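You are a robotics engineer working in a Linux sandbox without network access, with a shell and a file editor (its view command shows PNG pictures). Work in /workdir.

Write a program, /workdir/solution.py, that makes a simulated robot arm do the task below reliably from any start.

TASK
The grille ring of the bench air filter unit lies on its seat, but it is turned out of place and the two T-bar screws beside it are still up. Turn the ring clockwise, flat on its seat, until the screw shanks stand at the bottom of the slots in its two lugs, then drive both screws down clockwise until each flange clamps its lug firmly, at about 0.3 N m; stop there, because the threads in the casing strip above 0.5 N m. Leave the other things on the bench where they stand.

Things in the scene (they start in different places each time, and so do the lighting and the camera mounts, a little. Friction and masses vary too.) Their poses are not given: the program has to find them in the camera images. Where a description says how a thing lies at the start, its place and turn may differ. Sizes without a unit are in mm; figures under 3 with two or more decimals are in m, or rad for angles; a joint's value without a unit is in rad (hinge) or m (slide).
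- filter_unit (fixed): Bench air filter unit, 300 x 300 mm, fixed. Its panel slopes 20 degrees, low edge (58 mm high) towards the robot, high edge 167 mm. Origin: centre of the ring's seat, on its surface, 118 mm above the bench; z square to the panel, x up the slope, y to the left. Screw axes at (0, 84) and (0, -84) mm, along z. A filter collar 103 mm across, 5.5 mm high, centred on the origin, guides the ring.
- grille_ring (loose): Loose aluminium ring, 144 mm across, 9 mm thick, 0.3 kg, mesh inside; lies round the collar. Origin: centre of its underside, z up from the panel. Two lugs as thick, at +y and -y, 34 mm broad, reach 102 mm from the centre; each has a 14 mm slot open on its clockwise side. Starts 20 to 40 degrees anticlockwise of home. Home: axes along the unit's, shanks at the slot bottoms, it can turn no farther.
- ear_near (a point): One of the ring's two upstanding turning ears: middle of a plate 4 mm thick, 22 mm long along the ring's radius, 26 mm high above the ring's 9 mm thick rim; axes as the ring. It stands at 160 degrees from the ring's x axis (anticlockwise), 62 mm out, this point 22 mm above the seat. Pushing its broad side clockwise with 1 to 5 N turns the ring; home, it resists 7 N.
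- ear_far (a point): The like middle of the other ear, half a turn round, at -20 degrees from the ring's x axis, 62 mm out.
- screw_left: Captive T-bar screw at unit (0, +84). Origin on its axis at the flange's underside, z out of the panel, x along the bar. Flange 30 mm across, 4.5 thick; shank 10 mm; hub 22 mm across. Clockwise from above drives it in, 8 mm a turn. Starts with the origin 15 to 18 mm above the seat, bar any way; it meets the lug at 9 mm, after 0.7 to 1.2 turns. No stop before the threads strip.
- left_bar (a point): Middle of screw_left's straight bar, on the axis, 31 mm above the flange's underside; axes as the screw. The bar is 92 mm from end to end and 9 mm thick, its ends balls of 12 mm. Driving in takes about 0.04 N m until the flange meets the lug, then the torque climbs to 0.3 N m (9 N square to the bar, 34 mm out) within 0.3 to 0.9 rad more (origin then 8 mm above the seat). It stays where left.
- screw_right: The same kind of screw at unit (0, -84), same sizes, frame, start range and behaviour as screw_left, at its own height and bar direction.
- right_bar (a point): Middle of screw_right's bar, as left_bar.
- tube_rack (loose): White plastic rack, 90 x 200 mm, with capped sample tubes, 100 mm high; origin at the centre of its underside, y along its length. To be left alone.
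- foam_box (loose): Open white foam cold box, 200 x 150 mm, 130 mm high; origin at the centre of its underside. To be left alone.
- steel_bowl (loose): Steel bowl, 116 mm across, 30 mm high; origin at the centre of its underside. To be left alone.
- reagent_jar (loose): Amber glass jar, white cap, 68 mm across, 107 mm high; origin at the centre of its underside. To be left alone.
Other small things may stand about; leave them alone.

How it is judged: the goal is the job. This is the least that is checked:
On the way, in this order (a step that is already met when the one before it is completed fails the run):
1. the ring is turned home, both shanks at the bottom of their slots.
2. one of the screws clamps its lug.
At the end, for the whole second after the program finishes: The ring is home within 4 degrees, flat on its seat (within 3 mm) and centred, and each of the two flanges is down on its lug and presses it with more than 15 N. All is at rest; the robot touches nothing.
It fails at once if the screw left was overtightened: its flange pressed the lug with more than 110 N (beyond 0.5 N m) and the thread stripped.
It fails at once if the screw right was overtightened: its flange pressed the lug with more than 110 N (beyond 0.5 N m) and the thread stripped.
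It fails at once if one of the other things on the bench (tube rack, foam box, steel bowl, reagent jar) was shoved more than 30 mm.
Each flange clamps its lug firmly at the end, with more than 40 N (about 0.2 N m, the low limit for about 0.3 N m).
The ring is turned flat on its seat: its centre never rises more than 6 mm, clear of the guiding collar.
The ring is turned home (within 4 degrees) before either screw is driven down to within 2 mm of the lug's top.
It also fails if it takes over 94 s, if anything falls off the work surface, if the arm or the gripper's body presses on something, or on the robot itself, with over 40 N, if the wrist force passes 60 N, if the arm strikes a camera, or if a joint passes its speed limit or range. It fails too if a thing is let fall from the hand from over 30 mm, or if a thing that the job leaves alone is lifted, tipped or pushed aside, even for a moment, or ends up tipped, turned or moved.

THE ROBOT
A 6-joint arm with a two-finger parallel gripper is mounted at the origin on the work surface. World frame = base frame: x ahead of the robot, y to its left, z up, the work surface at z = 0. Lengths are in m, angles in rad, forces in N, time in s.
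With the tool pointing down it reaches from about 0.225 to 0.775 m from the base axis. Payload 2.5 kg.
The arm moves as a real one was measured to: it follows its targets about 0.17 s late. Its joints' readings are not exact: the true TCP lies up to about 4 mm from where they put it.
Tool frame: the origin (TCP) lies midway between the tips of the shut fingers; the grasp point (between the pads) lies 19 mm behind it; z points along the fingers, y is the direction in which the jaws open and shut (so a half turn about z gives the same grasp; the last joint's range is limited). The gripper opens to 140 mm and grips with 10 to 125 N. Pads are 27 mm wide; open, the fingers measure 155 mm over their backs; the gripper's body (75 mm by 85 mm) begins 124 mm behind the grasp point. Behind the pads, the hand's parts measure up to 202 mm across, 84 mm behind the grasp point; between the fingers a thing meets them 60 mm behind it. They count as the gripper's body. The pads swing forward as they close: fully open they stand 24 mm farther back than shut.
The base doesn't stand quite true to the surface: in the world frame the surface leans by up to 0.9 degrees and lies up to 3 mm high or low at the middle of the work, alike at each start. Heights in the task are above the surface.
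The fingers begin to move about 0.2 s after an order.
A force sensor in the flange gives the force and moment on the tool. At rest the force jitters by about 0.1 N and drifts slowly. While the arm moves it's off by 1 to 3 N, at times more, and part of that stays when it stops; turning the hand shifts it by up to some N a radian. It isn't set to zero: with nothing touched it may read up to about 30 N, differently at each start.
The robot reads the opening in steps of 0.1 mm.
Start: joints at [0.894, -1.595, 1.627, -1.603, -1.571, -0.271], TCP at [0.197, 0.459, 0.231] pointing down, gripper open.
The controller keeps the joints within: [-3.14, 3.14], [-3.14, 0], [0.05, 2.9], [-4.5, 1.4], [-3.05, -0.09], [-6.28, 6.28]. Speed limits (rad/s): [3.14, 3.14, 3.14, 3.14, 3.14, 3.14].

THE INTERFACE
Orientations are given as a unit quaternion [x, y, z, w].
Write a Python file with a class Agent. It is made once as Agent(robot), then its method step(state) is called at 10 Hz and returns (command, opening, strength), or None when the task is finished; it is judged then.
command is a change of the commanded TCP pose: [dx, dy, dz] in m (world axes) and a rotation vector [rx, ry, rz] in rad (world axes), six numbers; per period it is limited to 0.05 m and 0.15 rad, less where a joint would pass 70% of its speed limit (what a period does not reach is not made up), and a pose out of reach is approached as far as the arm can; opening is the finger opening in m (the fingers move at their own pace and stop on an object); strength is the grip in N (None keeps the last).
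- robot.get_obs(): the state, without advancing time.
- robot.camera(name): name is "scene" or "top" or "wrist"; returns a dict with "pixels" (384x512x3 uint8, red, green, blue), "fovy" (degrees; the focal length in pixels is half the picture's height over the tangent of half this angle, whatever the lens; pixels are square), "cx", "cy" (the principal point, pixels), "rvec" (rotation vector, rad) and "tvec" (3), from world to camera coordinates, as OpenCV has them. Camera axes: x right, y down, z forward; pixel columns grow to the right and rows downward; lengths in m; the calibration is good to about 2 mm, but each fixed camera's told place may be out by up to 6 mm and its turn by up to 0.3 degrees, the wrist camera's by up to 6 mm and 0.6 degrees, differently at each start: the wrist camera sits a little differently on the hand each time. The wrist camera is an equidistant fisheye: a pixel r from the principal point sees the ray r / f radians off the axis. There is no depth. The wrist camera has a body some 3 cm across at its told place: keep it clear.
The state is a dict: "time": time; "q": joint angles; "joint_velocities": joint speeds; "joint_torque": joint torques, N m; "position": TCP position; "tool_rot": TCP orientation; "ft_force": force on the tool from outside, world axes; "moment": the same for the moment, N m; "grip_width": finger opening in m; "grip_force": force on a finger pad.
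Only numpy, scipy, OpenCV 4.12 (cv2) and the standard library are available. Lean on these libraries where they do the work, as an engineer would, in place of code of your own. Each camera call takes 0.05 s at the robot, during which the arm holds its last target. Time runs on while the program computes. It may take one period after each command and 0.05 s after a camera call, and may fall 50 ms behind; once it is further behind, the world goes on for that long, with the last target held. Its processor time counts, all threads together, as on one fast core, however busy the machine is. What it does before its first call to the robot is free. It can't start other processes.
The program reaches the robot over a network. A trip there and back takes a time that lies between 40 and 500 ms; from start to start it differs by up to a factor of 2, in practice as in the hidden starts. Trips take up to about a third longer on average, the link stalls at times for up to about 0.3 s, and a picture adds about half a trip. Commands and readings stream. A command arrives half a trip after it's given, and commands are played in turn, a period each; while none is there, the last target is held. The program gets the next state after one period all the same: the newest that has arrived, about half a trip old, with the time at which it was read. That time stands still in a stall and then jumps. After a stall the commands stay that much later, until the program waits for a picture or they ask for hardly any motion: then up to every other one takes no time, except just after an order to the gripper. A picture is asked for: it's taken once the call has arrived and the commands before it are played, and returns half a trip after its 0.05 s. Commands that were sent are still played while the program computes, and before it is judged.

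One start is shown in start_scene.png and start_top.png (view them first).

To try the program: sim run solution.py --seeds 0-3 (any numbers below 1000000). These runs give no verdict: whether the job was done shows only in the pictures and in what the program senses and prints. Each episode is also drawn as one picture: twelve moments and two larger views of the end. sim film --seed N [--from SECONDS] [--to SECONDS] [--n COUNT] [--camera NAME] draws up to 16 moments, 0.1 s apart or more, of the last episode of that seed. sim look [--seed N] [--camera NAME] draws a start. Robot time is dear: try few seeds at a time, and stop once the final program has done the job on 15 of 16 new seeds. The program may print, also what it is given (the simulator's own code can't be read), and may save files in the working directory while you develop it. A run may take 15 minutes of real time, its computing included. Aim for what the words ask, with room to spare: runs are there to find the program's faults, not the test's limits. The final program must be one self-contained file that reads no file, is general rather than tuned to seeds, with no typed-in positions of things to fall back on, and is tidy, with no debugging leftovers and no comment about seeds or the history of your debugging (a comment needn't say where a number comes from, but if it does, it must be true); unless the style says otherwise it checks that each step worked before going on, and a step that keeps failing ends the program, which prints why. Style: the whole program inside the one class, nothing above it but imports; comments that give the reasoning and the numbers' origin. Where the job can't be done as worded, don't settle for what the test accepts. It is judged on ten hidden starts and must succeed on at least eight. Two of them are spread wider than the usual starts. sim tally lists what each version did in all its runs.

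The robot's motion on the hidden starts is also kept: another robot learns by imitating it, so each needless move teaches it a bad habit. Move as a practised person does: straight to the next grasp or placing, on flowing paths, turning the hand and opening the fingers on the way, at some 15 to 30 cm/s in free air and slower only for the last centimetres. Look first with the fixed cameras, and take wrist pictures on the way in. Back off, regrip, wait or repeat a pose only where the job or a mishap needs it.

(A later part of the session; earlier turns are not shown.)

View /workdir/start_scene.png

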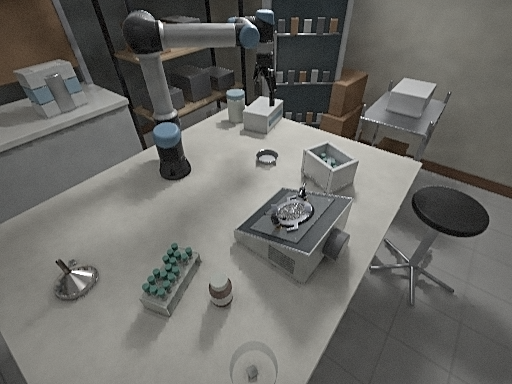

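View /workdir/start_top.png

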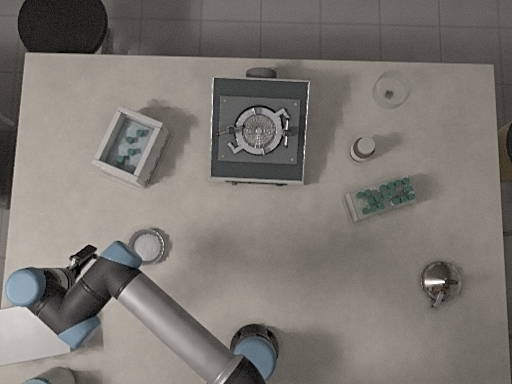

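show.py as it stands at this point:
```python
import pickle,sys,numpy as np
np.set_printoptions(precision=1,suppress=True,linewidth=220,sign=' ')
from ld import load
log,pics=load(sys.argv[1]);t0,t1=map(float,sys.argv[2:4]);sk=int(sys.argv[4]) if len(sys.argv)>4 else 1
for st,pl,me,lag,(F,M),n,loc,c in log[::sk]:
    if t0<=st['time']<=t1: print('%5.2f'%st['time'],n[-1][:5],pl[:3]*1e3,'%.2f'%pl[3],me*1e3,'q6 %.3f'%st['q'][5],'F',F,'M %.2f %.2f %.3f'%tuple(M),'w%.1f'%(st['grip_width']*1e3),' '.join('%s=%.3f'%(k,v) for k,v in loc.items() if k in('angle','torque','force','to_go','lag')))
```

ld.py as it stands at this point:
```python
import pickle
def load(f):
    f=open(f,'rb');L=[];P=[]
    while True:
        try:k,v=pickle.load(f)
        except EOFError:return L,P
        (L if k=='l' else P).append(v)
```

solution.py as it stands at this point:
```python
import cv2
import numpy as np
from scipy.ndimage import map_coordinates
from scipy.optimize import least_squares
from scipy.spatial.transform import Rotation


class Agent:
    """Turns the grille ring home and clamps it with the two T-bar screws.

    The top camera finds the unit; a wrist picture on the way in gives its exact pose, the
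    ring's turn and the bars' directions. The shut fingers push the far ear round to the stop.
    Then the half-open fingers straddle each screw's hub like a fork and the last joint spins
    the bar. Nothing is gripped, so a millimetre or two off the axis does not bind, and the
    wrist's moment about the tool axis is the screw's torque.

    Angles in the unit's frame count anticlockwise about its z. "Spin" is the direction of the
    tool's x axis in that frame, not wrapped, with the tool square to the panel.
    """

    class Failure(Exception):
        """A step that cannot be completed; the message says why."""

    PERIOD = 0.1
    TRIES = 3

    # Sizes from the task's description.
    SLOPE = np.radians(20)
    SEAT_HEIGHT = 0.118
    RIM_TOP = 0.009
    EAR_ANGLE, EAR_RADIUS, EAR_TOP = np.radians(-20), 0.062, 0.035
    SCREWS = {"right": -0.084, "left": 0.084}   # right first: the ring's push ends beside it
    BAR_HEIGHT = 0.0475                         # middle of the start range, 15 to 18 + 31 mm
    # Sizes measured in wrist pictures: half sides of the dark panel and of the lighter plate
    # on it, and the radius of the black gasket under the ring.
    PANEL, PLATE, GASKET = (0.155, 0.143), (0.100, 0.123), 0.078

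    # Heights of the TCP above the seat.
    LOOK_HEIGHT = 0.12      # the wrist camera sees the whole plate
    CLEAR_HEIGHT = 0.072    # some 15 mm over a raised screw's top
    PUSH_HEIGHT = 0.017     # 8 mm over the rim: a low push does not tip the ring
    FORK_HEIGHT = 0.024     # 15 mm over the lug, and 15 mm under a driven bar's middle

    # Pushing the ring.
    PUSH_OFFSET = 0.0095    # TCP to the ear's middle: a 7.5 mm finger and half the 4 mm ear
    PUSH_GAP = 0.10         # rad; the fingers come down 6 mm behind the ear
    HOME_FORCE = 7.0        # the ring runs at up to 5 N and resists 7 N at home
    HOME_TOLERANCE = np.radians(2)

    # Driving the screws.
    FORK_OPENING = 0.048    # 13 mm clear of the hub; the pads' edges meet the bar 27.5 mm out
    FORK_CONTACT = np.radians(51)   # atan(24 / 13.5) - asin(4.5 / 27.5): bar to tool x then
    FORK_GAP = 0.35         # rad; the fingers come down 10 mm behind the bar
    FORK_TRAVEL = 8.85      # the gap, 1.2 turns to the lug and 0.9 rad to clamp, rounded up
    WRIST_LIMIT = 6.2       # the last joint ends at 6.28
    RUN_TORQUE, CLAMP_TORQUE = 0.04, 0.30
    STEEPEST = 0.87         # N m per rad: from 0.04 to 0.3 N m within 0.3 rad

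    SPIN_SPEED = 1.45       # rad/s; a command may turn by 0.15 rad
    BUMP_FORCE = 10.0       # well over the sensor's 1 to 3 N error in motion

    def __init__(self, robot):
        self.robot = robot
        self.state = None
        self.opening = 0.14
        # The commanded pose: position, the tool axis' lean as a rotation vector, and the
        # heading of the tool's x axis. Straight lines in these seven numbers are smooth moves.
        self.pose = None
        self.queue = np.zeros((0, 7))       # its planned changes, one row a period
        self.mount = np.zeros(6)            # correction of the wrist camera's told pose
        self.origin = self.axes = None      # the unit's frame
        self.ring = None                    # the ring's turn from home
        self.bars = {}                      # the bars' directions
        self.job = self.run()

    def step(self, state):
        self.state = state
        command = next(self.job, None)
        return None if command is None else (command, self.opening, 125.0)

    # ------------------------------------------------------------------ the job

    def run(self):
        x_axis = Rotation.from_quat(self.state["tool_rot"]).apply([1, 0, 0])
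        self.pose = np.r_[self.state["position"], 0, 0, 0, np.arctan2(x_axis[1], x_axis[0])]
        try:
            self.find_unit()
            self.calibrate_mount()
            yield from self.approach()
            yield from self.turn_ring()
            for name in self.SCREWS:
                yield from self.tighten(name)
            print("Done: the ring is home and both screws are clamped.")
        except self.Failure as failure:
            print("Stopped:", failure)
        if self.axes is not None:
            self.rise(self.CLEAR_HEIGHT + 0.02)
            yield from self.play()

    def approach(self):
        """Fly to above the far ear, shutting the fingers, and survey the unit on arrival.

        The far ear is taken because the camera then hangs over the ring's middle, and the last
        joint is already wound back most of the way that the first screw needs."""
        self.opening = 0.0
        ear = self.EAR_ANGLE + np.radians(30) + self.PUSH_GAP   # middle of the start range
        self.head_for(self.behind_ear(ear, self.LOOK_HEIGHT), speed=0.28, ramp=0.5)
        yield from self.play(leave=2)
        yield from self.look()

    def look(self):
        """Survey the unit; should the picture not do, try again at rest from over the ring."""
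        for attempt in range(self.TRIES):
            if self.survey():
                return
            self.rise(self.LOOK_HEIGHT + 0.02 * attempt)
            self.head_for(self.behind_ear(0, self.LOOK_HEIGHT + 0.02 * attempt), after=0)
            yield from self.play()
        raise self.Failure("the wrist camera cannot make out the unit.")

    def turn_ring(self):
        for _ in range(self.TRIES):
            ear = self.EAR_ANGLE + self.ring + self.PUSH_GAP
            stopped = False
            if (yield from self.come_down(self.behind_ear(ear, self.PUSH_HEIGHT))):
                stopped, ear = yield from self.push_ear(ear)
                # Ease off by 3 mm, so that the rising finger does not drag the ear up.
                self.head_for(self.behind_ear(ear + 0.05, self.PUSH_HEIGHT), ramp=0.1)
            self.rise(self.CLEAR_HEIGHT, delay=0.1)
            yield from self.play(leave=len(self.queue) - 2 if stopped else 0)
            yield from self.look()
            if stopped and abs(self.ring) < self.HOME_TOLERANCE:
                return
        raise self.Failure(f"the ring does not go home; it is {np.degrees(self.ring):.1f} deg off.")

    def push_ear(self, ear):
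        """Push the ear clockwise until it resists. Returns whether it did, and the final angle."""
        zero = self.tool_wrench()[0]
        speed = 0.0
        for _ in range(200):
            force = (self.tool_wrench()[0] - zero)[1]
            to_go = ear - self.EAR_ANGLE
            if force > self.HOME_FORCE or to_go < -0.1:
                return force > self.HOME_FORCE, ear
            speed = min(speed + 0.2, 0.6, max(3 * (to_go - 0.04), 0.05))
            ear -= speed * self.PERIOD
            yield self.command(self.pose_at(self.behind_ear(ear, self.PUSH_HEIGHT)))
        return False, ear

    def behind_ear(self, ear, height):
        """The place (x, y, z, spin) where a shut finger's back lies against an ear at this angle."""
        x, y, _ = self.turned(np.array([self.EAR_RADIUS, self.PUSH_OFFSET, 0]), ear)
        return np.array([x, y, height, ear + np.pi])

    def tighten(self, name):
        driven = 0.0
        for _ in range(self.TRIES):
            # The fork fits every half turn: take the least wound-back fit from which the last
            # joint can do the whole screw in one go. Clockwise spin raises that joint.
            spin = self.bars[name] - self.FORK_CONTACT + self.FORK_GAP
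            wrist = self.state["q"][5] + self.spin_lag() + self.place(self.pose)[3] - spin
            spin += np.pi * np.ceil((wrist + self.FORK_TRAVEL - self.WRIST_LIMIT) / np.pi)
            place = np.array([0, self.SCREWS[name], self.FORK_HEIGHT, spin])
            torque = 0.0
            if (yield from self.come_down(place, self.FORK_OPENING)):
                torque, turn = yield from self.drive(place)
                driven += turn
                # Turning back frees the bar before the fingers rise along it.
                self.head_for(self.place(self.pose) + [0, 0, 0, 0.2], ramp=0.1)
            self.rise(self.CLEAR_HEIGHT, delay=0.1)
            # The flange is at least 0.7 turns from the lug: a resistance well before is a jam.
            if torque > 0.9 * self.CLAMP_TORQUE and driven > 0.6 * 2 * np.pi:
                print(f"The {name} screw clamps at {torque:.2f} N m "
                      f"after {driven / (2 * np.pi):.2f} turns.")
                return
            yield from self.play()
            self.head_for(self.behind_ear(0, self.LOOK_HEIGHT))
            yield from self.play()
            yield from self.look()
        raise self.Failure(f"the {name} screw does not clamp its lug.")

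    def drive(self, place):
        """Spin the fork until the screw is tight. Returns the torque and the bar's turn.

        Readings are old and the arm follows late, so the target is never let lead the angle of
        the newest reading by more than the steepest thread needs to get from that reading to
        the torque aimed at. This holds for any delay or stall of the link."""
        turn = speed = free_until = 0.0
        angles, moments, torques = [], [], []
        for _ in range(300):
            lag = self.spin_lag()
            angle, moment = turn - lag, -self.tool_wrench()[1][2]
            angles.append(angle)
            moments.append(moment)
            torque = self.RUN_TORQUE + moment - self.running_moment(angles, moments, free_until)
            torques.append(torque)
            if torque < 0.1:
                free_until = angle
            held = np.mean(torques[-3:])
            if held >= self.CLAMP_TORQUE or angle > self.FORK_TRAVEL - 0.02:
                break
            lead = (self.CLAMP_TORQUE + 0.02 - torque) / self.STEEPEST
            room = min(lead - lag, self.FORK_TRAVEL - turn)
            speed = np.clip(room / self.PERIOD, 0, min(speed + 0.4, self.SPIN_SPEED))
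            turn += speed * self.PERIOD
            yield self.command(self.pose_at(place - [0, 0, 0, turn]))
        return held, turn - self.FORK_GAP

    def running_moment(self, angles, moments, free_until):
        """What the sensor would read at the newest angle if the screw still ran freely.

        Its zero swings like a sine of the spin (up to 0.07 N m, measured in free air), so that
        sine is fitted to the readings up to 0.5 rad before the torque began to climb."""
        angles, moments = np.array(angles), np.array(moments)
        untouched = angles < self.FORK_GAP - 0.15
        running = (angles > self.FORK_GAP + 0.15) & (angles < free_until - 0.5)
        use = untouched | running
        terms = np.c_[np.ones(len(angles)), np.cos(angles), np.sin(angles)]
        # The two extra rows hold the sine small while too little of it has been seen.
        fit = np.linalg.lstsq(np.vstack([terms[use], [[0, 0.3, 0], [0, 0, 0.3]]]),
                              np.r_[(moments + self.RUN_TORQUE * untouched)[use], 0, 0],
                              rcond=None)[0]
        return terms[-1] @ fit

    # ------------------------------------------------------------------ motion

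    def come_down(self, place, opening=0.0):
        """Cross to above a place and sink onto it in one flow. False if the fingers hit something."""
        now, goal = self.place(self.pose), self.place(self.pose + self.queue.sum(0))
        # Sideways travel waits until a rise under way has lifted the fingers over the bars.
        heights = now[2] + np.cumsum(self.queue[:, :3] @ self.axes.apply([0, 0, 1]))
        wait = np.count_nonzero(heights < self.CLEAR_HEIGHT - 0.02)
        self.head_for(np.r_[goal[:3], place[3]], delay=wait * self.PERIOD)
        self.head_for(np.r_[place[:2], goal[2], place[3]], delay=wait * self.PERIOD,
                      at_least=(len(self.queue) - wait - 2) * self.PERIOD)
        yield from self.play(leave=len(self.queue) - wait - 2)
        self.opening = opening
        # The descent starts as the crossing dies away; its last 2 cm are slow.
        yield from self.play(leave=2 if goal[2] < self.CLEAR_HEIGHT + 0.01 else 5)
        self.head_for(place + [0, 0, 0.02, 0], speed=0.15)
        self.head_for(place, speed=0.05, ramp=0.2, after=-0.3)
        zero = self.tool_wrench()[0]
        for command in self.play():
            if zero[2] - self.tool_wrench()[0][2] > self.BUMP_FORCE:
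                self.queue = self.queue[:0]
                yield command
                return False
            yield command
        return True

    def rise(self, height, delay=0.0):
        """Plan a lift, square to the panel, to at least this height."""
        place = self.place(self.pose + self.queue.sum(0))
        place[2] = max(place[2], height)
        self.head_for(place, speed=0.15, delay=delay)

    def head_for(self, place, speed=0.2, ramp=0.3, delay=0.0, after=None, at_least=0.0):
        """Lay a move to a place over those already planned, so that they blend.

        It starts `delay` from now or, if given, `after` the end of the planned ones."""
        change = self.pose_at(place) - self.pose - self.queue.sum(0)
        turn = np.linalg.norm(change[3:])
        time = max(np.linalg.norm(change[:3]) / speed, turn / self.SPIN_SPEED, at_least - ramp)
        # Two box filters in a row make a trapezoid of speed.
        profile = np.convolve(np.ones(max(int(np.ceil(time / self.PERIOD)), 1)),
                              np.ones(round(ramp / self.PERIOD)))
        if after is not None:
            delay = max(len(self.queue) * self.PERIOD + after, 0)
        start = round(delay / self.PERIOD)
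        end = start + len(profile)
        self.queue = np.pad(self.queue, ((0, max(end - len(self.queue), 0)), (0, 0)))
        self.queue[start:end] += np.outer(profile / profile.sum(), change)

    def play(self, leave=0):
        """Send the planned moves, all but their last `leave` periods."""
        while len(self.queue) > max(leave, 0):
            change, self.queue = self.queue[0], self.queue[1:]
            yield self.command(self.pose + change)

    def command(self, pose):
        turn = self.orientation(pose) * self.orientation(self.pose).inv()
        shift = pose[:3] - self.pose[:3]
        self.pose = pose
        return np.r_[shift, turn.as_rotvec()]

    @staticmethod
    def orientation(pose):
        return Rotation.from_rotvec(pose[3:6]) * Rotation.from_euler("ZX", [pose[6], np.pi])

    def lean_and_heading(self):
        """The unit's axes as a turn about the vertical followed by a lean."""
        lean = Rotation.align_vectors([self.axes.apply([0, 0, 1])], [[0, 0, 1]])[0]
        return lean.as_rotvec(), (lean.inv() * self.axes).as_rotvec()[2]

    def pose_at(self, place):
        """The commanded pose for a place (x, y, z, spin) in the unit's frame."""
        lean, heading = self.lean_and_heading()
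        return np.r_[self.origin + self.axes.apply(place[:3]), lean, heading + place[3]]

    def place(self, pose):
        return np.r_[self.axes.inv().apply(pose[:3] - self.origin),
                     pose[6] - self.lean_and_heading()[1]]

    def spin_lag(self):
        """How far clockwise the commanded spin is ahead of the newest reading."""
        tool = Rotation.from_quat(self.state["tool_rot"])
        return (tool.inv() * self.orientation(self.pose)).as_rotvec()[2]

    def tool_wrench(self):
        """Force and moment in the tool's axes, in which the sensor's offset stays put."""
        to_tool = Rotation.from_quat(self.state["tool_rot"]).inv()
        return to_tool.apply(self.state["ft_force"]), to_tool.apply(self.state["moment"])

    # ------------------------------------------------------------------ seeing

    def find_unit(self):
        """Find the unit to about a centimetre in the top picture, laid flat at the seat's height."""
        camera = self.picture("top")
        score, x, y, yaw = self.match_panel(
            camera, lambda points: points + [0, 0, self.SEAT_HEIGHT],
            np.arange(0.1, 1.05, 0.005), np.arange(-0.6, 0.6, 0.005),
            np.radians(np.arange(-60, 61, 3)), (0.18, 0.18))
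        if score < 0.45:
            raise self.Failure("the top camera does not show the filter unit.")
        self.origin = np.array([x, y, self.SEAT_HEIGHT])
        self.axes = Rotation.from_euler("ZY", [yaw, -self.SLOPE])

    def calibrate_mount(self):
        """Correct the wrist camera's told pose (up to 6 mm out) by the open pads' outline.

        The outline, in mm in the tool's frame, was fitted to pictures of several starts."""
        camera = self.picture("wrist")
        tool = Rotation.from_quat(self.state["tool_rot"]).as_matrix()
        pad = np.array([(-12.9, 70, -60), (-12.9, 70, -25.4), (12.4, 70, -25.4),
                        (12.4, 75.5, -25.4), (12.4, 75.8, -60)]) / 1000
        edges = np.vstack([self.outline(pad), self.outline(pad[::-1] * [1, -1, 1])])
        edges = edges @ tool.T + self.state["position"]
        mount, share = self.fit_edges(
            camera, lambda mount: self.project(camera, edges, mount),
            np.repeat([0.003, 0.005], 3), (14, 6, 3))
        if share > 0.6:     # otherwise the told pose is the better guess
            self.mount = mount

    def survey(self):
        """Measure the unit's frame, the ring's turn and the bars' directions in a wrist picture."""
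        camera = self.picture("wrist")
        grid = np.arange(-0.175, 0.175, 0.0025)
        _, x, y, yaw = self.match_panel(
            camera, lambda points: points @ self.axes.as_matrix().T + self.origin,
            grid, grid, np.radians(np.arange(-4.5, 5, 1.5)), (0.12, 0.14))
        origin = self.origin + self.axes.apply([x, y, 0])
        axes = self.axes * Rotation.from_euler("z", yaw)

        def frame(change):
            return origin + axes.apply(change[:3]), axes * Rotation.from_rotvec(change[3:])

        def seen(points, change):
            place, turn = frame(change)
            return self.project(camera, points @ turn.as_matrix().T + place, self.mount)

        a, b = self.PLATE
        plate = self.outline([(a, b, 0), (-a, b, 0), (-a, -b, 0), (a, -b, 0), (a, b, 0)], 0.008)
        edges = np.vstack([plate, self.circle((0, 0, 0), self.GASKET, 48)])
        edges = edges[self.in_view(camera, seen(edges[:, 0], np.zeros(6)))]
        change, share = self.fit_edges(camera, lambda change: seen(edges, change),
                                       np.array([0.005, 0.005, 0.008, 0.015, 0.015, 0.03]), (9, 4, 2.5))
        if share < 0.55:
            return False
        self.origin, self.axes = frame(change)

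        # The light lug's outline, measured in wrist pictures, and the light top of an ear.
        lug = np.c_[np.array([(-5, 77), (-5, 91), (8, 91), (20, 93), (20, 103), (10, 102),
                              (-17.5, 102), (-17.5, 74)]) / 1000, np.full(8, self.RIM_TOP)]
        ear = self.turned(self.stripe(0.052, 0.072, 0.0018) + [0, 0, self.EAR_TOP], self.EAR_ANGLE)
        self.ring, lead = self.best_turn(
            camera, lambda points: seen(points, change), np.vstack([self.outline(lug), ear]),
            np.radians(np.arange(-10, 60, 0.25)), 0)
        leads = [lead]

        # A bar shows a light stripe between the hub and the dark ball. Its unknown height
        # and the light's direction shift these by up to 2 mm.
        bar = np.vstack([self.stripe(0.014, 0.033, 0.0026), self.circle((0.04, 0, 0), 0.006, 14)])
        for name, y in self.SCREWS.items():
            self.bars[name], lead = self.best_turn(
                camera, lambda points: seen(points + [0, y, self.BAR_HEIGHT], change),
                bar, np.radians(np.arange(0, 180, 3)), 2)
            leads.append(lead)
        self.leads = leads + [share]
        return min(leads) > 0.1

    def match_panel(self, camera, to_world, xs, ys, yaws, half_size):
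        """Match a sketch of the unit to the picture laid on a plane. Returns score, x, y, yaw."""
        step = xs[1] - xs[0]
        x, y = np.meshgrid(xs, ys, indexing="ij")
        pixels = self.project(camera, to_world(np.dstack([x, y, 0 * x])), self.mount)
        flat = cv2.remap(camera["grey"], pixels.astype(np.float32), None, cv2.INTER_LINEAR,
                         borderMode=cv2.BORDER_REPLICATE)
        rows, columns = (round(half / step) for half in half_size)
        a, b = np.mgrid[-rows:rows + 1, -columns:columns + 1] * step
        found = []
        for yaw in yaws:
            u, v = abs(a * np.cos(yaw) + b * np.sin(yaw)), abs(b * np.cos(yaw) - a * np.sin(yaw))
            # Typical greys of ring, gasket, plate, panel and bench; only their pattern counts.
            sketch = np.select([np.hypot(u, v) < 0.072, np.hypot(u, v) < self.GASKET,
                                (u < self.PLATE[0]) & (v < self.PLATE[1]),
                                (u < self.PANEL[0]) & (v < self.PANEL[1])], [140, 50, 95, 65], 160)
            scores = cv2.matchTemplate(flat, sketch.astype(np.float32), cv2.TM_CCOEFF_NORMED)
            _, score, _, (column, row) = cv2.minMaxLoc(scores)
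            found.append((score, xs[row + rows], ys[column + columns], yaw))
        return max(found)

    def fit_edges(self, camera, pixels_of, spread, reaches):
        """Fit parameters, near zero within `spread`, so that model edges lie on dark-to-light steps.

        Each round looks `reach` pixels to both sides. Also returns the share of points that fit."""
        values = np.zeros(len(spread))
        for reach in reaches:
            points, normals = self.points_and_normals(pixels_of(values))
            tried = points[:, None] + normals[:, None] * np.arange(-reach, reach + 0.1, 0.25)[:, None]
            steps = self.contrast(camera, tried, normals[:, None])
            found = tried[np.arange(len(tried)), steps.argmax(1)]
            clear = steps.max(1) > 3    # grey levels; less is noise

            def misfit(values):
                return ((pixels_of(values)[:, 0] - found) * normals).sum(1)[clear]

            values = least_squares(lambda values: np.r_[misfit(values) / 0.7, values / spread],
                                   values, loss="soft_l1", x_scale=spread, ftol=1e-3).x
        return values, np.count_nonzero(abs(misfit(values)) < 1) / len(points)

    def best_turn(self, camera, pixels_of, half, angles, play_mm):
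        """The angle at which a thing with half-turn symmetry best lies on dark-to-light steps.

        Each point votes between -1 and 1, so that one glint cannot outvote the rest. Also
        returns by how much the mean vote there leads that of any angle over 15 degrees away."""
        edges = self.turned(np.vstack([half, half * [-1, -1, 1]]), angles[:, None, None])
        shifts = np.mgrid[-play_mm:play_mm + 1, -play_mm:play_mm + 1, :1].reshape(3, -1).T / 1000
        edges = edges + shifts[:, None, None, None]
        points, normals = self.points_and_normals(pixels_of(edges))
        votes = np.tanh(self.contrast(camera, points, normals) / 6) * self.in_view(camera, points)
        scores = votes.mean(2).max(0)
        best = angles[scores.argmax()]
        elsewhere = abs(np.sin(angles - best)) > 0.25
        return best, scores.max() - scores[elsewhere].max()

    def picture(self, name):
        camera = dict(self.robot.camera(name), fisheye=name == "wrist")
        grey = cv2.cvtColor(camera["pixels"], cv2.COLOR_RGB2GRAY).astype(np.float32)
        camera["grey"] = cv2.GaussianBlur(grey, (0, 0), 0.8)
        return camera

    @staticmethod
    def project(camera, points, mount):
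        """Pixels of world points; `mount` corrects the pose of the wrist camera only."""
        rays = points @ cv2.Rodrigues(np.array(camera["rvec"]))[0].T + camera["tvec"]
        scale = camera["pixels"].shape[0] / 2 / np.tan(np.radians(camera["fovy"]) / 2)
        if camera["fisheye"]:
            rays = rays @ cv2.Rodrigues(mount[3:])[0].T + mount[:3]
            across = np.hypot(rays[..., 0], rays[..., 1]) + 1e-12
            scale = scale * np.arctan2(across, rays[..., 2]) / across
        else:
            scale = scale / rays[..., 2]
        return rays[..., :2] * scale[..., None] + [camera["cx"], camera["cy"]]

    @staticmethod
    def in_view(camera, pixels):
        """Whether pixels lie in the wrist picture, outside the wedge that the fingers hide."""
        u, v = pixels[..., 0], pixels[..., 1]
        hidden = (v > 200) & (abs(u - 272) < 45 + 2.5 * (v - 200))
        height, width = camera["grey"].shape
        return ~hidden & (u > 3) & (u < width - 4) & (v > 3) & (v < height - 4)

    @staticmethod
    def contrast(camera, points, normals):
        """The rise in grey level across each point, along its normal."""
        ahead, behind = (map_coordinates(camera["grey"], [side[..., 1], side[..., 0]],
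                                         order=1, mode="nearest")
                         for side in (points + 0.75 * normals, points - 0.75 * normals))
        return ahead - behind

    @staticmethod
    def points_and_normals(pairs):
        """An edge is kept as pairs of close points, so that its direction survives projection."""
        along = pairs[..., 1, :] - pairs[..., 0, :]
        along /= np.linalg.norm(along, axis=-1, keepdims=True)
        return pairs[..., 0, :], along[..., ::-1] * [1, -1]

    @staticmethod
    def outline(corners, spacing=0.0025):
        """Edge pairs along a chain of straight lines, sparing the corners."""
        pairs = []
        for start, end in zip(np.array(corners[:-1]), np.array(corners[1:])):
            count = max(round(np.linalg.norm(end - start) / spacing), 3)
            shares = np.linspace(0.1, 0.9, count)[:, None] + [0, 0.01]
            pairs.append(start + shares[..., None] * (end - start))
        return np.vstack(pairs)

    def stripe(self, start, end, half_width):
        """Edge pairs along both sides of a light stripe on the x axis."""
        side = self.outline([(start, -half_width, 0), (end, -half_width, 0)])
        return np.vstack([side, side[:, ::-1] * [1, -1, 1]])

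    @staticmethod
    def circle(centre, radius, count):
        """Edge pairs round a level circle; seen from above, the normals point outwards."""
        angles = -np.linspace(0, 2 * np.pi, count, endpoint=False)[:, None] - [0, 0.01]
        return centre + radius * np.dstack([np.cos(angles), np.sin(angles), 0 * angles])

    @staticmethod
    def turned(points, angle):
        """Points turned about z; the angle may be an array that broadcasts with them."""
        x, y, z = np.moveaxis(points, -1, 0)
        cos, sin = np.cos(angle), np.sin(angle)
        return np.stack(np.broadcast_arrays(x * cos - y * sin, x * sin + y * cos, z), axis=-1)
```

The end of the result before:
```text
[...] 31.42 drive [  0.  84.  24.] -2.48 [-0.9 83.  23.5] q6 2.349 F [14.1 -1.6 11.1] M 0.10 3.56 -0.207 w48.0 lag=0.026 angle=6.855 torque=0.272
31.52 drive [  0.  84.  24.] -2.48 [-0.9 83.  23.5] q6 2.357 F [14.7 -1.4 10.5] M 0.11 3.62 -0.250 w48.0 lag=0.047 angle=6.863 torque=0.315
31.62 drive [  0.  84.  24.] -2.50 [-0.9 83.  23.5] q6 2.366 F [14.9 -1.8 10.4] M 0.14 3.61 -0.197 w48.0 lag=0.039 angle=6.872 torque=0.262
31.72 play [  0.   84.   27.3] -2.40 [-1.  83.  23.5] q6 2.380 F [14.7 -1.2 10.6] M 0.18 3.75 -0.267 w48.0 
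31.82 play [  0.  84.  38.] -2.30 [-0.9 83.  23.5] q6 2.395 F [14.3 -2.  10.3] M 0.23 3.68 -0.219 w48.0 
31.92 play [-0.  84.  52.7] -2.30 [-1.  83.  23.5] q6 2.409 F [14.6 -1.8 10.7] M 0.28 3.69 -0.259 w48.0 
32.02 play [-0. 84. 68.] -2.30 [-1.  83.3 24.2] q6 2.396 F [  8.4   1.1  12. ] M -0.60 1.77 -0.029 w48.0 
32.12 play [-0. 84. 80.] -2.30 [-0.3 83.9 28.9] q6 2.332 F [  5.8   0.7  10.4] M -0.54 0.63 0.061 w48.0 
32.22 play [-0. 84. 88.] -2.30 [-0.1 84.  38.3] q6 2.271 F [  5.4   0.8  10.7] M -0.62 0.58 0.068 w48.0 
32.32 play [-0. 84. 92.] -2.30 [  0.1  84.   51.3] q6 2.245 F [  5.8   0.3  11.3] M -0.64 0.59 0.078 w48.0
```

```bash
cd /workdir; f=$(ls -t data/r*|head -1); python3 show.py $f 15.2 18.2 | cut -c1-200; python3 - $f <<'E'
import sys,cv2,numpy as np
from ld import load
L,P=load(sys.argv[1])
cv2.imwrite('m.png',cv2.resize(np.hstack([p[1]['pixels'][:260,60:460,::-1] for p in P[2:4]]),None,fx=2,fy=2,interpolation=cv2.INTER_CUBIC))
E
```

View /workdir/m.png

View /workdir/pics/film_10_0.png

```text
15.22 drive [  0. -84.  24.] -2.09 [ -0.  -83.9  23.9] q6 1.315 F [ 3.6 -0.7 11.7] M -0.48 -0.09 0.008 w48.0 lag=0.222 angle=5.255 torque=0.038
15.32 drive [  0. -84.  24.] -2.14 [  0.  -83.8  23.9] q6 1.411 F [ 3.7 -0.6 12.4] M -0.37 -0.18 -0.033 w48.0 lag=0.227 angle=5.352 torque=0.080
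15.42 drive [  0. -84.  24.] -2.21 [  0.  -83.7  23.9] q6 1.512 F [ 3.6 -0.9 12.5] M -0.24 -0.32 -0.053 w48.0 lag=0.175 angle=5.453 torque=0.102
15.52 drive [  0. -84.  24.] -2.26 [  0.  -83.7  23.8] q6 1.602 F [ 3.5 -1.5 14.1] M -0.07 -0.46 -0.090 w48.0 lag=0.161 angle=5.542 torque=0.141
15.62 drive [  0. -84.  24.] -2.30 [  0.1 -83.6  23.8] q6 1.673 F [ 0.9 -3.3 15.1] M 0.05 -0.64 -0.117 w48.0 lag=0.134 angle=5.614 torque=0.169
15.72 drive [  0. -84.  24.] -2.33 [  0.1 -83.6  23.8] q6 1.739 F [ 0.5 -2.4 15.9] M 0.14 -0.79 -0.144 w48.0 lag=0.108 angle=5.679 torque=0.198
15.82 drive [  0. -84.  24.] -2.37 [  0.1 -83.6  23.8] q6 1.791 F [ 1.5 -2.1 16.7] M 0.18 -0.86 -0.150 w48.0 lag=0.089 angle=5.731 torque=0.204
15.92 drive [  0. -84.  24.] -2.37 [  0.2 -83.6  23.8] q6 1.833 F [ 0.7 -1.8 17.5] M 0.19 -0.97 -0.197 w48.0 lag=0.091 angle=5.774 torque=0.252
16.02 drive [  0. -84.  24.] -2.40 [  0.2 -83.6  23.8] q6 1.872 F [ 1.  -2.1 17.4] M 0.21 -1.01 -0.198 w48.0 lag=0.052 angle=5.813 torque=0.254
16.12 drive [  0. -84.  24.] -2.44 [  0.2 -83.6  23.8] q6 1.903 F [ 0.6 -2.1 17.6] M 0.20 -1.09 -0.190 w48.0 lag=0.044 angle=5.844 torque=0.246
16.22 drive [  0. -84.  24.] -2.44 [  0.2 -83.5  23.8] q6 1.922 F [ 0.5 -2.4 17.9] M 0.26 -1.16 -0.212 w48.0 lag=0.066 angle=5.863 torque=0.269
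16.32 drive [  0. -84.  24.] -2.45 [  0.2 -83.5  23.8] q6 1.947 F [ 0.5 -2.1 18.1] M 0.27 -1.25 -0.218 w48.0 lag=0.041 angle=5.888 torque=0.275
16.42 drive [  0. -84.  24.] -2.50 [  0.2 -83.5  23.7] q6 1.972 F [ 0.9 -2.8 18.6] M 0.26 -1.23 -0.194 w48.0 lag=0.027 angle=5.912 torque=0.252
16.52 drive [  0. -84.  24.] -2.50 [  0.2 -83.5  23.7] q6 1.985 F [-0.3 -2.3 18.9] M 0.31 -1.34 -0.238 w48.0 lag=0.064 angle=5.925 torque=0.296
16.62 drive [  0. -84.  24.] -2.50 [  0.2 -83.5  23.7] q6 2.005 F [-0.1 -2.6 19.5] M 0.35 -1.41 -0.261 w48.0 lag=0.044 angle=5.945 torque=0.319
16.72 play [  0. -84.  24.] -2.40 [  0.2 -83.5  23.7] q6 2.031 F [-0.3 -1.6 19.5] M 0.34 -1.44 -0.242 w48.0 
16.82 play [  0. -84.  28.] -2.30 [  0.3 -83.5  23.7] q6 2.042 F [-0.6 -2.4 20.4] M 0.36 -1.47 -0.276 w48.0 
16.92 play [  0. -84.  36.] -2.30 [  0.2 -83.7  23.8] q6 2.023 F [ 3.1 -1.  12.7] M -0.18 -0.22 -0.010 w48.0 
17.02 play [  0. -84.  48.] -2.30 [ -0.1 -84.   24.8] q6 1.956 F [ 5.5  0.6  9.4] M -0.56 0.62 0.062 w48.0 
17.12 play [  0.  -82.7  60. ] -2.25 [ -0.1 -84.   28.4] q6 1.889 F [ 5.   0.6  9.7] M -0.59 0.60 0.064 w48.0 
17.22 play [  0.  -80.2  68. ] -2.15 [ -0.1 -84.   35.6] q6 1.858 F [  5.6   0.5  10.9] M -0.62 0.58 0.054 w48.0 
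17.32 play [  0.  -76.4  72. ] -2.01 [  0.  -83.8  45.8] q6 1.835 F [  5.9   0.6  10.2] M -0.61 0.58 0.070 w48.0 
17.42 play [  0.  -72.5  72. ] -1.87 [  0.2 -82.7  56.5] q6 1.787 F [  6.1   1.1  10.8] M -0.63 0.55 0.064 w48.0 
17.52 play [  0.  -68.7  72. ] -1.72 [  0.2 -80.4  64.8] q6 1.701 F [  4.9   1.6  10.9] M -0.65 0.51 0.059 w48.0 
17.62 play [  0.  -64.9  72. ] -1.58 [  0.2 -77.1  69.5] q6 1.585 F [  4.7   0.8  10.1] M -0.70 0.43 0.065 w48.0 
17.72 play [  0.  -61.1  72. ] -1.44 [  0.1 -73.4  71.2] q6 1.456 F [ 4.6  2.3  9.2] M -0.75 0.31 0.060 w48.0 
17.82 play [  0.  -57.3  72. ] -1.30 [  0.1 -69.6  71.8] q6 1.324 F [ 5.1  0.3  9.5] M -0.75 0.22 0.064 w48.0 
17.92 play [  0.  -53.5  72. ] -1.15 [  0.  -65.8  71.9] q6 1.190 F [ 3.6  0.1  9.5] M -0.73 0.13 0.048 w48.0 
18.02 play [  0.  -49.6  72. ] -1.01 [  0. -62.  72.] q6 1.055 F [ 4.2  1.   9.9] M -0.72 0.03 0.038 w48.0 
18.12 play [  0.  -45.8  72. ] -0.87 [  0.  -58.2  72. ] q6 0.921 F [ 3.8 -0.2 10.2] M -0.70 -0.08 0.054 w48.0
```

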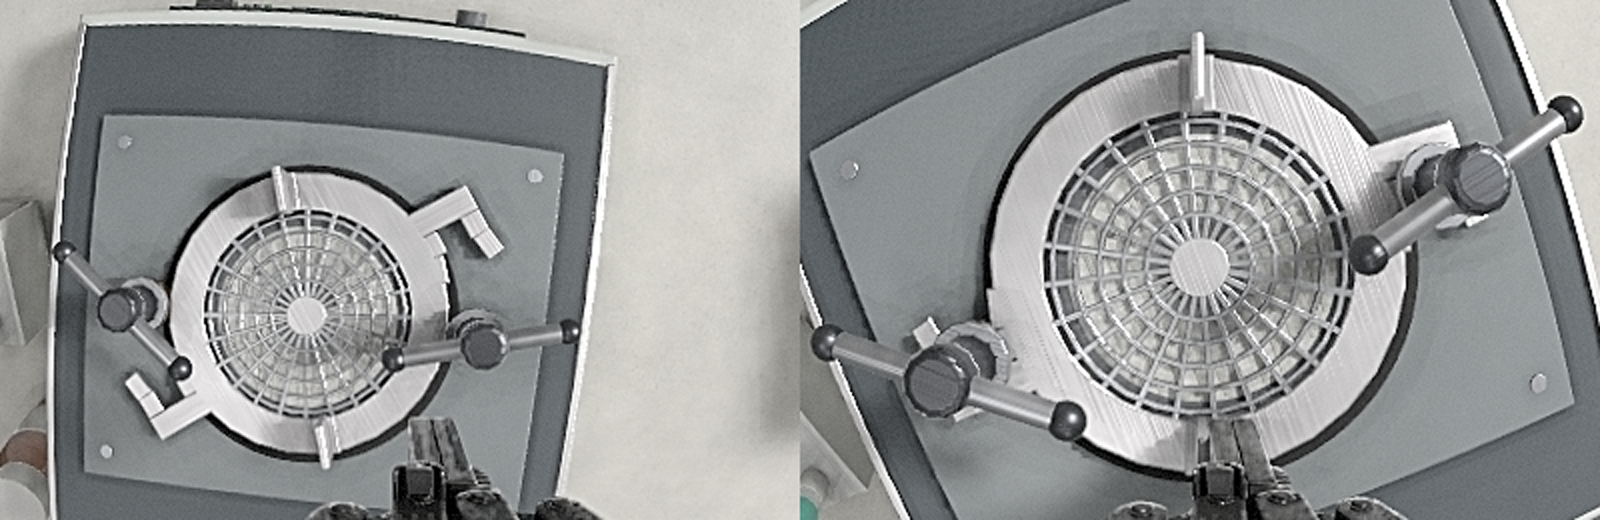

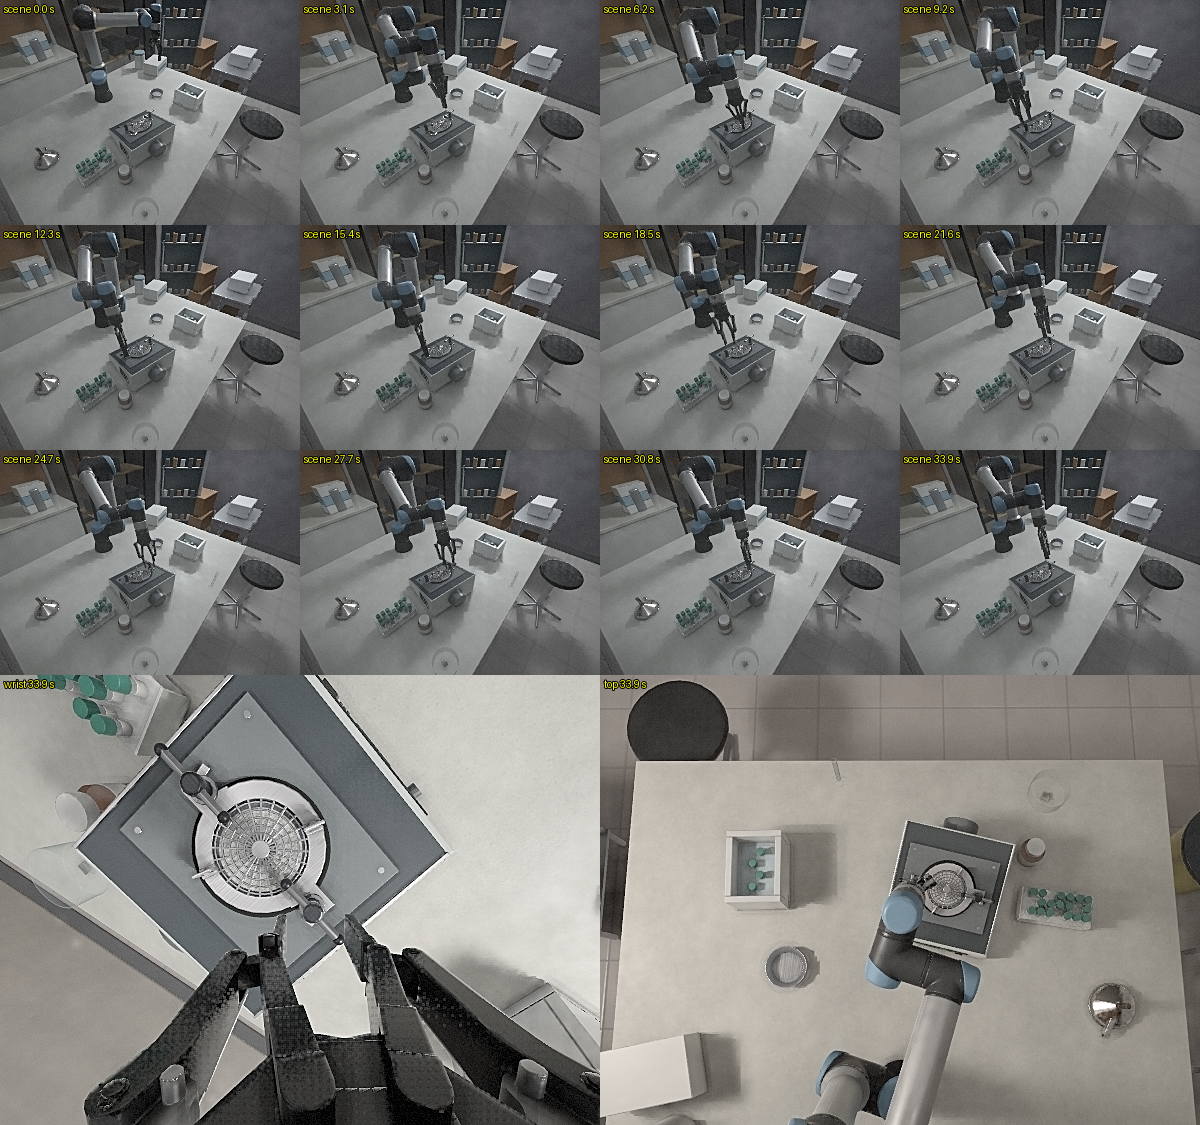

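```bash
cd /workdir; python3 - <<'E'
s=open('solution.py').read()
def rep(a,b):
    global s
    assert s.count(a)==1,a
    s=s.replace(a,b)
def between(a,b,new):
    global s
    i=s.index(a);j=s.index(b);s=s[:i]+new+s[j:]
rep('''    HOME_FORCE = 7.0        # the ring runs at up to 5 N and resists 7 N at home
    HOME_TOLERANCE = np.radians(2)
''','''    STOP_FORCE = 4.0        # N over the running force; the ring runs at some 3 N, resists 7 N
    STOP_STIFFNESS = 270.0  # N per rad of target beyond the stop, measured
    HOME_TOLERANCE = np.radians(3)
''')
rep('''        self.ring = None                    # the ring's turn from home
        self.bars = {}                      # the bars' directions
''','''        self.angles = {}                    # the ring's turn and the bars' directions, if known
''')
rep('''        yield from self.play(leave=2)
        yield from self.look()

''','''        yield from self.play(leave=2)
        yield from self.look("ring", *self.SCREWS)

''')
between("    def look(self)","    def behind_ear",'''    def look(self, *wanted):
        """Survey until the wanted angles are known, from a new viewpoint if a picture won't do."""
        for attempt in range(self.TRIES + 1):
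            if attempt:
                self.rise(self.CLEAR_HEIGHT)
                viewpoint = self.behind_ear(0.4 * (2 - attempt), self.LOOK_HEIGHT)
                self.head_for(viewpoint, after=-0.2)
                yield from self.play()
            if self.survey() and all(name in self.angles for name in wanted):
                return
        raise self.Failure(f"the wrist camera cannot make out: {', '.join(wanted)}.")

    def turn_ring(self):
        for _ in range(self.TRIES):
            ear = self.EAR_ANGLE + self.angles.pop("ring") + self.PUSH_GAP
            felt_home = False
            if (yield from self.come_down(self.behind_ear(ear, self.PUSH_HEIGHT))):
                felt_home, ear = yield from self.push_ear(ear)
                # Ease off by 4 mm, so that the rising finger does not drag the ear up.
                self.head_for(self.behind_ear(ear + 0.065, self.PUSH_HEIGHT), ramp=0.1)
            self.rise(self.CLEAR_HEIGHT, delay=0.1)
            if felt_home:
                # A picture while the hand turns about anyway. At home the screws hide most of
                # the lugs, so only a clear sight of the ring elsewhere overrules the touch.
                yield from self.play(leave=len(self.queue) - 2)
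                self.survey()
                if abs(self.angles.get("ring", 0)) < self.HOME_TOLERANCE:
                    print("The ring is home.")
                    return
            else:
                yield from self.play()
                yield from self.look("ring")
        raise self.Failure("the ring does not go home.")

    def push_ear(self, ear):
        """Push the ear clockwise until it resists. Returns whether that is at home, and the angle.

        The hand runs freely to 2 mm short of home. From there the target leads the newest
        reading by no more than would build up 7 N over the running force against the stop."""
        zero, contact = self.tool_wrench()[0][1], ear - self.PUSH_GAP
        running, extras, speed = [3.0], [0.0], 0.0
        for _ in range(200):
            force = self.tool_wrench()[0][1] - zero
            reached = ear + self.spin_lag()
            off_home = reached - self.EAR_ANGLE
            on_the_way = off_home > 0.06
            if on_the_way and reached < contact - 0.03:
                running.append(force)
            extras.append(force - np.median(running))
            # On the way only a real jam stops the push, not a rough spot.
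            if np.mean(extras[-2:]) > self.STOP_FORCE * (2 if on_the_way else 1):
                return abs(off_home) < self.HOME_TOLERANCE, ear
            if off_home < -2 * self.HOME_TOLERANCE:
                break
            free = 4 * (ear - self.EAR_ANGLE - 0.02)
            lead = (self.STOP_FORCE + 3 - max(extras[-1], 0)) / self.STOP_STIFFNESS
            feeling = (lead - (reached - ear)) / self.PERIOD
            speed = np.clip(max(free, feeling), 0, min(speed + 0.25, 0.8))
            ear -= speed * self.PERIOD
            yield self.command(self.pose_at(self.behind_ear(ear, self.PUSH_HEIGHT)))
        return False, ear

''')
rep("2 mm short of home","1 mm short of home")
rep("spin = self.bars[name] -","spin = self.angles.pop(name) -")
rep('''            yield from self.play()
            self.head_for(self.behind_ear(0, self.LOOK_HEIGHT))
            yield from self.play()
            yield from self.look()
''','''            self.head_for(self.behind_ear(0, self.LOOK_HEIGHT), after=-0.2)
            yield from self.play()
            yield from self.look(name)
''')
rep('''            lead = (self.CLAMP_TORQUE + 0.02 - torque) / self.STEEPEST
''','''            # Readings under 0.07 N m count alike, which keeps their noise out of the speed.
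            lead = (self.CLAMP_TORQUE + 0.06 - max(torque, 0.07)) / self.STEEPEST
''')
rep("min(speed + 0.4, self.SPIN_SPEED)","min(speed + 0.3, self.SPIN_SPEED)")
rep("the torque aimed at. This","0.36 N m, a little past the aim. This")
rep("leave=2 if goal[2] < self.CLEAR_HEIGHT + 0.01 else 5","leave=1 if goal[2] < self.CLEAR_HEIGHT + 0.01 else 5")
between("        self.ring, lead = self.best_turn(","    def match_panel",'''        found = {"ring": self.best_turn(camera, lambda points: seen(points, change),
                                        np.vstack([self.outline(lug), ear]),
                                        np.radians(np.arange(-10, 60, 0.25)), 0)}

        # A bar shows a light stripe between the hub and the dark ball. Its unknown height
        # and the light's direction shift these by up to 2 mm.
        bar = np.vstack([self.stripe(0.014, 0.033, 0.0026), self.circle((0.04, 0, 0), 0.006, 14)])
        for name, y in self.SCREWS.items():
            found[name] = self.best_turn(
                camera, lambda points: seen(points + [0, y, self.BAR_HEIGHT], change),
                bar, np.radians(np.arange(0, 180, 3)), 2)
        # A thing in plain view leads by 0.3 or more.
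        self.angles.update({name: angle for name, (angle, lead) in found.items() if lead > 0.12})
        return True

''')
open('solution.py','w').write(s)
s=open('wrap.txt').read()
between("    def survey","    def step",'''    def best_turn(s,*a):
        r=super().best_turn(*a); s._b.append('%.1f(%.2f)'%(np.degrees(r[0]),r[1])); return r
    def fit_edges(s,*a):
        r=super().fit_edges(*a); s._sh=r[1]; return r
    def calibrate_mount(s):
        super().calibrate_mount(); print('coarse',(s.origin*1e3).round(),'mount share %.2f'%s._sh)
    def survey(s):
        s._b=[]; ok=super().survey()
        print('survey t=%.1f'%s.state['time'],ok,(s.origin*1e3).round(1),s.axes.as_euler('ZYX',degrees=True).round(1),*s._b,'share %.2f'%s._sh)
        return ok
''')
open('wrap.txt','w').write(s)
E
cat > summ.py <<'E'
import sys,numpy as np,itertools
from ld import load
np.set_printoptions(precision=1,suppress=True,linewidth=200)
for f in sys.argv[1:]:
    L,P=load(f);print(f)
    idx=list(range(len(L)))
    for k,g in itertools.groupby(idx,lambda i:L[i][5][-1]):
        g=list(g);a,b=g[0],g[-1]
        if k=='push_ear':
            z=L[a][4][0][1];F=np.array([L[i][4][0][1]-z for i in range(a,b+8)]);j=a+F.argmax()
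            print('  push %.1f-%.1f run %.1f peak %.1f off_home %.3f'%(L[a][0]['time'],L[b][0]['time'],np.median(F[7:13]),F.max(),L[b][6]['off_home']),'pos',L[j][2]*1e3)
        if k=='drive':
            M=np.array([L[i][4][1][2] for i in range(b-2,min(b+12,len(L)))]);F=np.array([L[i][4][0] for i in range(b-2,min(b+12,len(L)))])
            A=np.array([L[i][6]['angle'] for i in g]);T=np.array([L[i][6]['torque'] for i in g]);m=(T>.1)&(T<.27)&(A>A[-1]-1.2)
            c=A[(T>.025)].min()
            print('  drive %.1f-%.1f contact %.2f free max %.3f slope %.2f peak-vs-released %.3f dF'%(L[a][0]['time'],L[b][0]['time'],c,T[A<A[-1]-1.2].max() if (A<A[-1]-1.2).any() else 0,np.polyfit(A[m],T[m],1)[0] if m.sum()>1 else 0,M[-3:].mean()-np.sort(M)[:3].mean()),F[M.argmin()]-F[-3:].mean(0),'q6 %.2f..%.2f'%(L[a][0]['q'][5],L[b][0]['q'][5]))
E
cat solution.py wrap.txt > dev.py; sim run dev.py --seeds 1-4; python3 summ.py $(ls -t data/r*|head -4)
```

```text
seed 1: ran (34.18 s, 0.16 s of it while the program computed)
  peaks (forces smoothed over 0.04 s; joint_speed as a share of its limit): {'wrist_N': 8.63, 'joint_speed': 0.58}
  printed:
    coarse [555. -10. 118.] mount share 0.93
    /workdir/data/r223700_674.pk mount [-3.1  2.4 -2.2 -5.9 -4.   3. ]
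    survey t=2.6 True [556.5 -14.5 117.8] [ 13.4 -19.8  -0.4] 29.2(0.61) 177.0(0.46) 105.0(0.43) share 0.91
    survey t=6.7 True [556.3 -15.7 119. ] [ 13.4 -19.7  -0.1] 1.0(0.25) 177.0(0.37) 105.0(0.41) share 0.89
    The ring is home.
    The right screw clamps at 0.31 N m after 1.26 turns.
    The left screw clamps at 0.31 N m after 1.05 turns.
    Done: the ring is home and both screws are clamped.
seed 2: ran (31.57 s, 0.14 s of it while the program computed)
  peaks (forces smoothed over 0.04 s; joint_speed as a share of its limit): {'wrist_N': 8.06, 'joint_speed': 0.5}
  printed:
    coarse [640.  15. 118.] mount share 1.00
    /workdir/data/r223700_247.pk mount [0.7 5.5 0.5 0.6 2.7 6. ]
    survey t=2.7 True [629.9  15.4 118.3] [-11.4 -19.6   0.2] 22.0(0.55) 90.0(0.49) 141.0(0.48) share 0.87
    survey t=6.5 True [629.   15.7 118.5] [-11.3 -19.9  -0.3] 1.0(0.26) 90.0(0.51) 141.0(0.48) share 0.86
    The ring is home.
    The right screw clamps at 0.31 N m after 1.01 turns.
    The left screw clamps at 0.31 N m after 1.15 turns.
    Done: the ring is home and both screws are clamped.
seed 3: ran (32.39 s, 0.17 s of it while the program computed)
  peaks (forces smoothed over 0.04 s; joint_speed as a share of its limit): {'wrist_N': 10.18, 'joint_speed': 0.54}
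  printed:
    coarse [590.  10. 118.] mount share 1.00
    /workdir/data/r223700_2784.pk mount [-0.3  1.7 -3.5 -1.4 -0.5 -3. ]
    survey t=2.6 True [584.2  16.2 119. ] [  2.3 -19.7   0.4] 24.2(0.44) 165.0(0.48) 78.0(0.55) share 0.88
    survey t=6.3 True [584.2  16.4 118.9] [  2.5 -19.8  -0.3] 0.8(0.25) 165.0(0.55) 81.0(0.50) share 0.93
    The ring is home.
    The right screw clamps at 0.32 N m after 1.22 turns.
    The left screw clamps at 0.31 N m after 0.99 turns.
    Done: the ring is home and both screws are clamped.
seed 4: ran (28.94 s, 0.15 s of it while the program computed)
  peaks (forces smoothed over 0.04 s; joint_speed as a share of its limit): {'wrist_N': 9.71, 'joint_speed': 0.48}
  printed:
    coarse [610. 105. 118.] mount share 0.99
    /workdir/data/r223700_7251.pk mount [ 0.  -0.6  2.4  0.4 -1.1 -5.9]
    survey t=2.4 True [611.7 112.2 116.3] [-11.9 -19.9   0. ] 24.5(0.59) 105.0(0.36) 60.0(0.53) share 0.87
    survey t=6.2 True [611.3 111.7 116.8] [-11.7 -19.9  -0.4] 0.8(0.35) 105.0(0.53) 60.0(0.63) share 0.90
    The ring is home.
    The right screw clamps at 0.30 N m after 1.05 turns.
    The left screw clamps at 0.31 N m after 0.93 turns.
    Done: the ring is home and both screws are clamped.
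seed 1 drawn, picture: /workdir/pics/film_14_1.png
seed 2 drawn, picture: /workdir/pics/film_14_2.png
seed 3 drawn, picture: /workdir/pics/film_14_3.png
seed 4 drawn, picture: /workdir/pics/film_14_4.png
4 run
data/r223700_674.pk
  push 4.0-6.4 run 0.3 peak 6.1 off_home -0.045 pos [ 61.7 -14.6  17.2]
  drive 8.4-16.7 contact 0.40 free max 0.066 slope 0.35 peak-vs-released 0.290 dF [-0.9  1.2  4.7] q6 -3.31..4.87
  drive 24.8-32.0 contact 0.40 free max 0.096 slope 0.34 peak-vs-released 0.330 dF [ 0.7 -0.9  5.8] q6 -4.88..2.04
data/r223700_247.pk
  push 4.2-6.2 run 0.2 peak 5.5 off_home -0.031 pos [ 61.6 -13.8  17.4]
  drive 8.7-15.5 contact 0.41 free max 0.066 slope 0.36 peak-vs-released 0.326 dF [-1.7 -1.8  6.2] q6 -4.32..2.32
  drive 21.8-29.4 contact 0.41 free max 0.078 slope 0.40 peak-vs-released 0.317 dF [ 0.7 -1.8  4.6] q6 -4.89..2.64
data/r223700_2784.pk
  push 4.0-6.0 run 3.6 peak 9.1 off_home -0.019 pos [ 61.8 -13.2  17.3]
  drive 9.4-17.7 contact 0.40 free max 0.064 slope 0.32 peak-vs-released 0.342 dF [-6.  -1.2  8.8] q6 -5.94..2.04
  drive 23.3-30.2 contact 0.40 free max 0.065 slope 0.38 peak-vs-released 0.333 dF [ 5.2 -1.8  5.2] q6 -4.13..2.35
data/r223700_7251.pk
  push 3.8-5.9 run 0.3 peak 6.0 off_home -0.037 pos [ 61.7 -14.1  17.5]
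  drive 8.5-15.3 contact 0.43 free max 0.052 slope 0.37 peak-vs-released 0.313 dF [-0.1 -2.6  6.9] q6 -4.40..2.49
  drive 20.7-26.8 contact 1.21 free max 0.059 slope 0.40 peak-vs-released 0.320 dF [ 3.7 -2.   4.1] q6 -3.29..2.82
```

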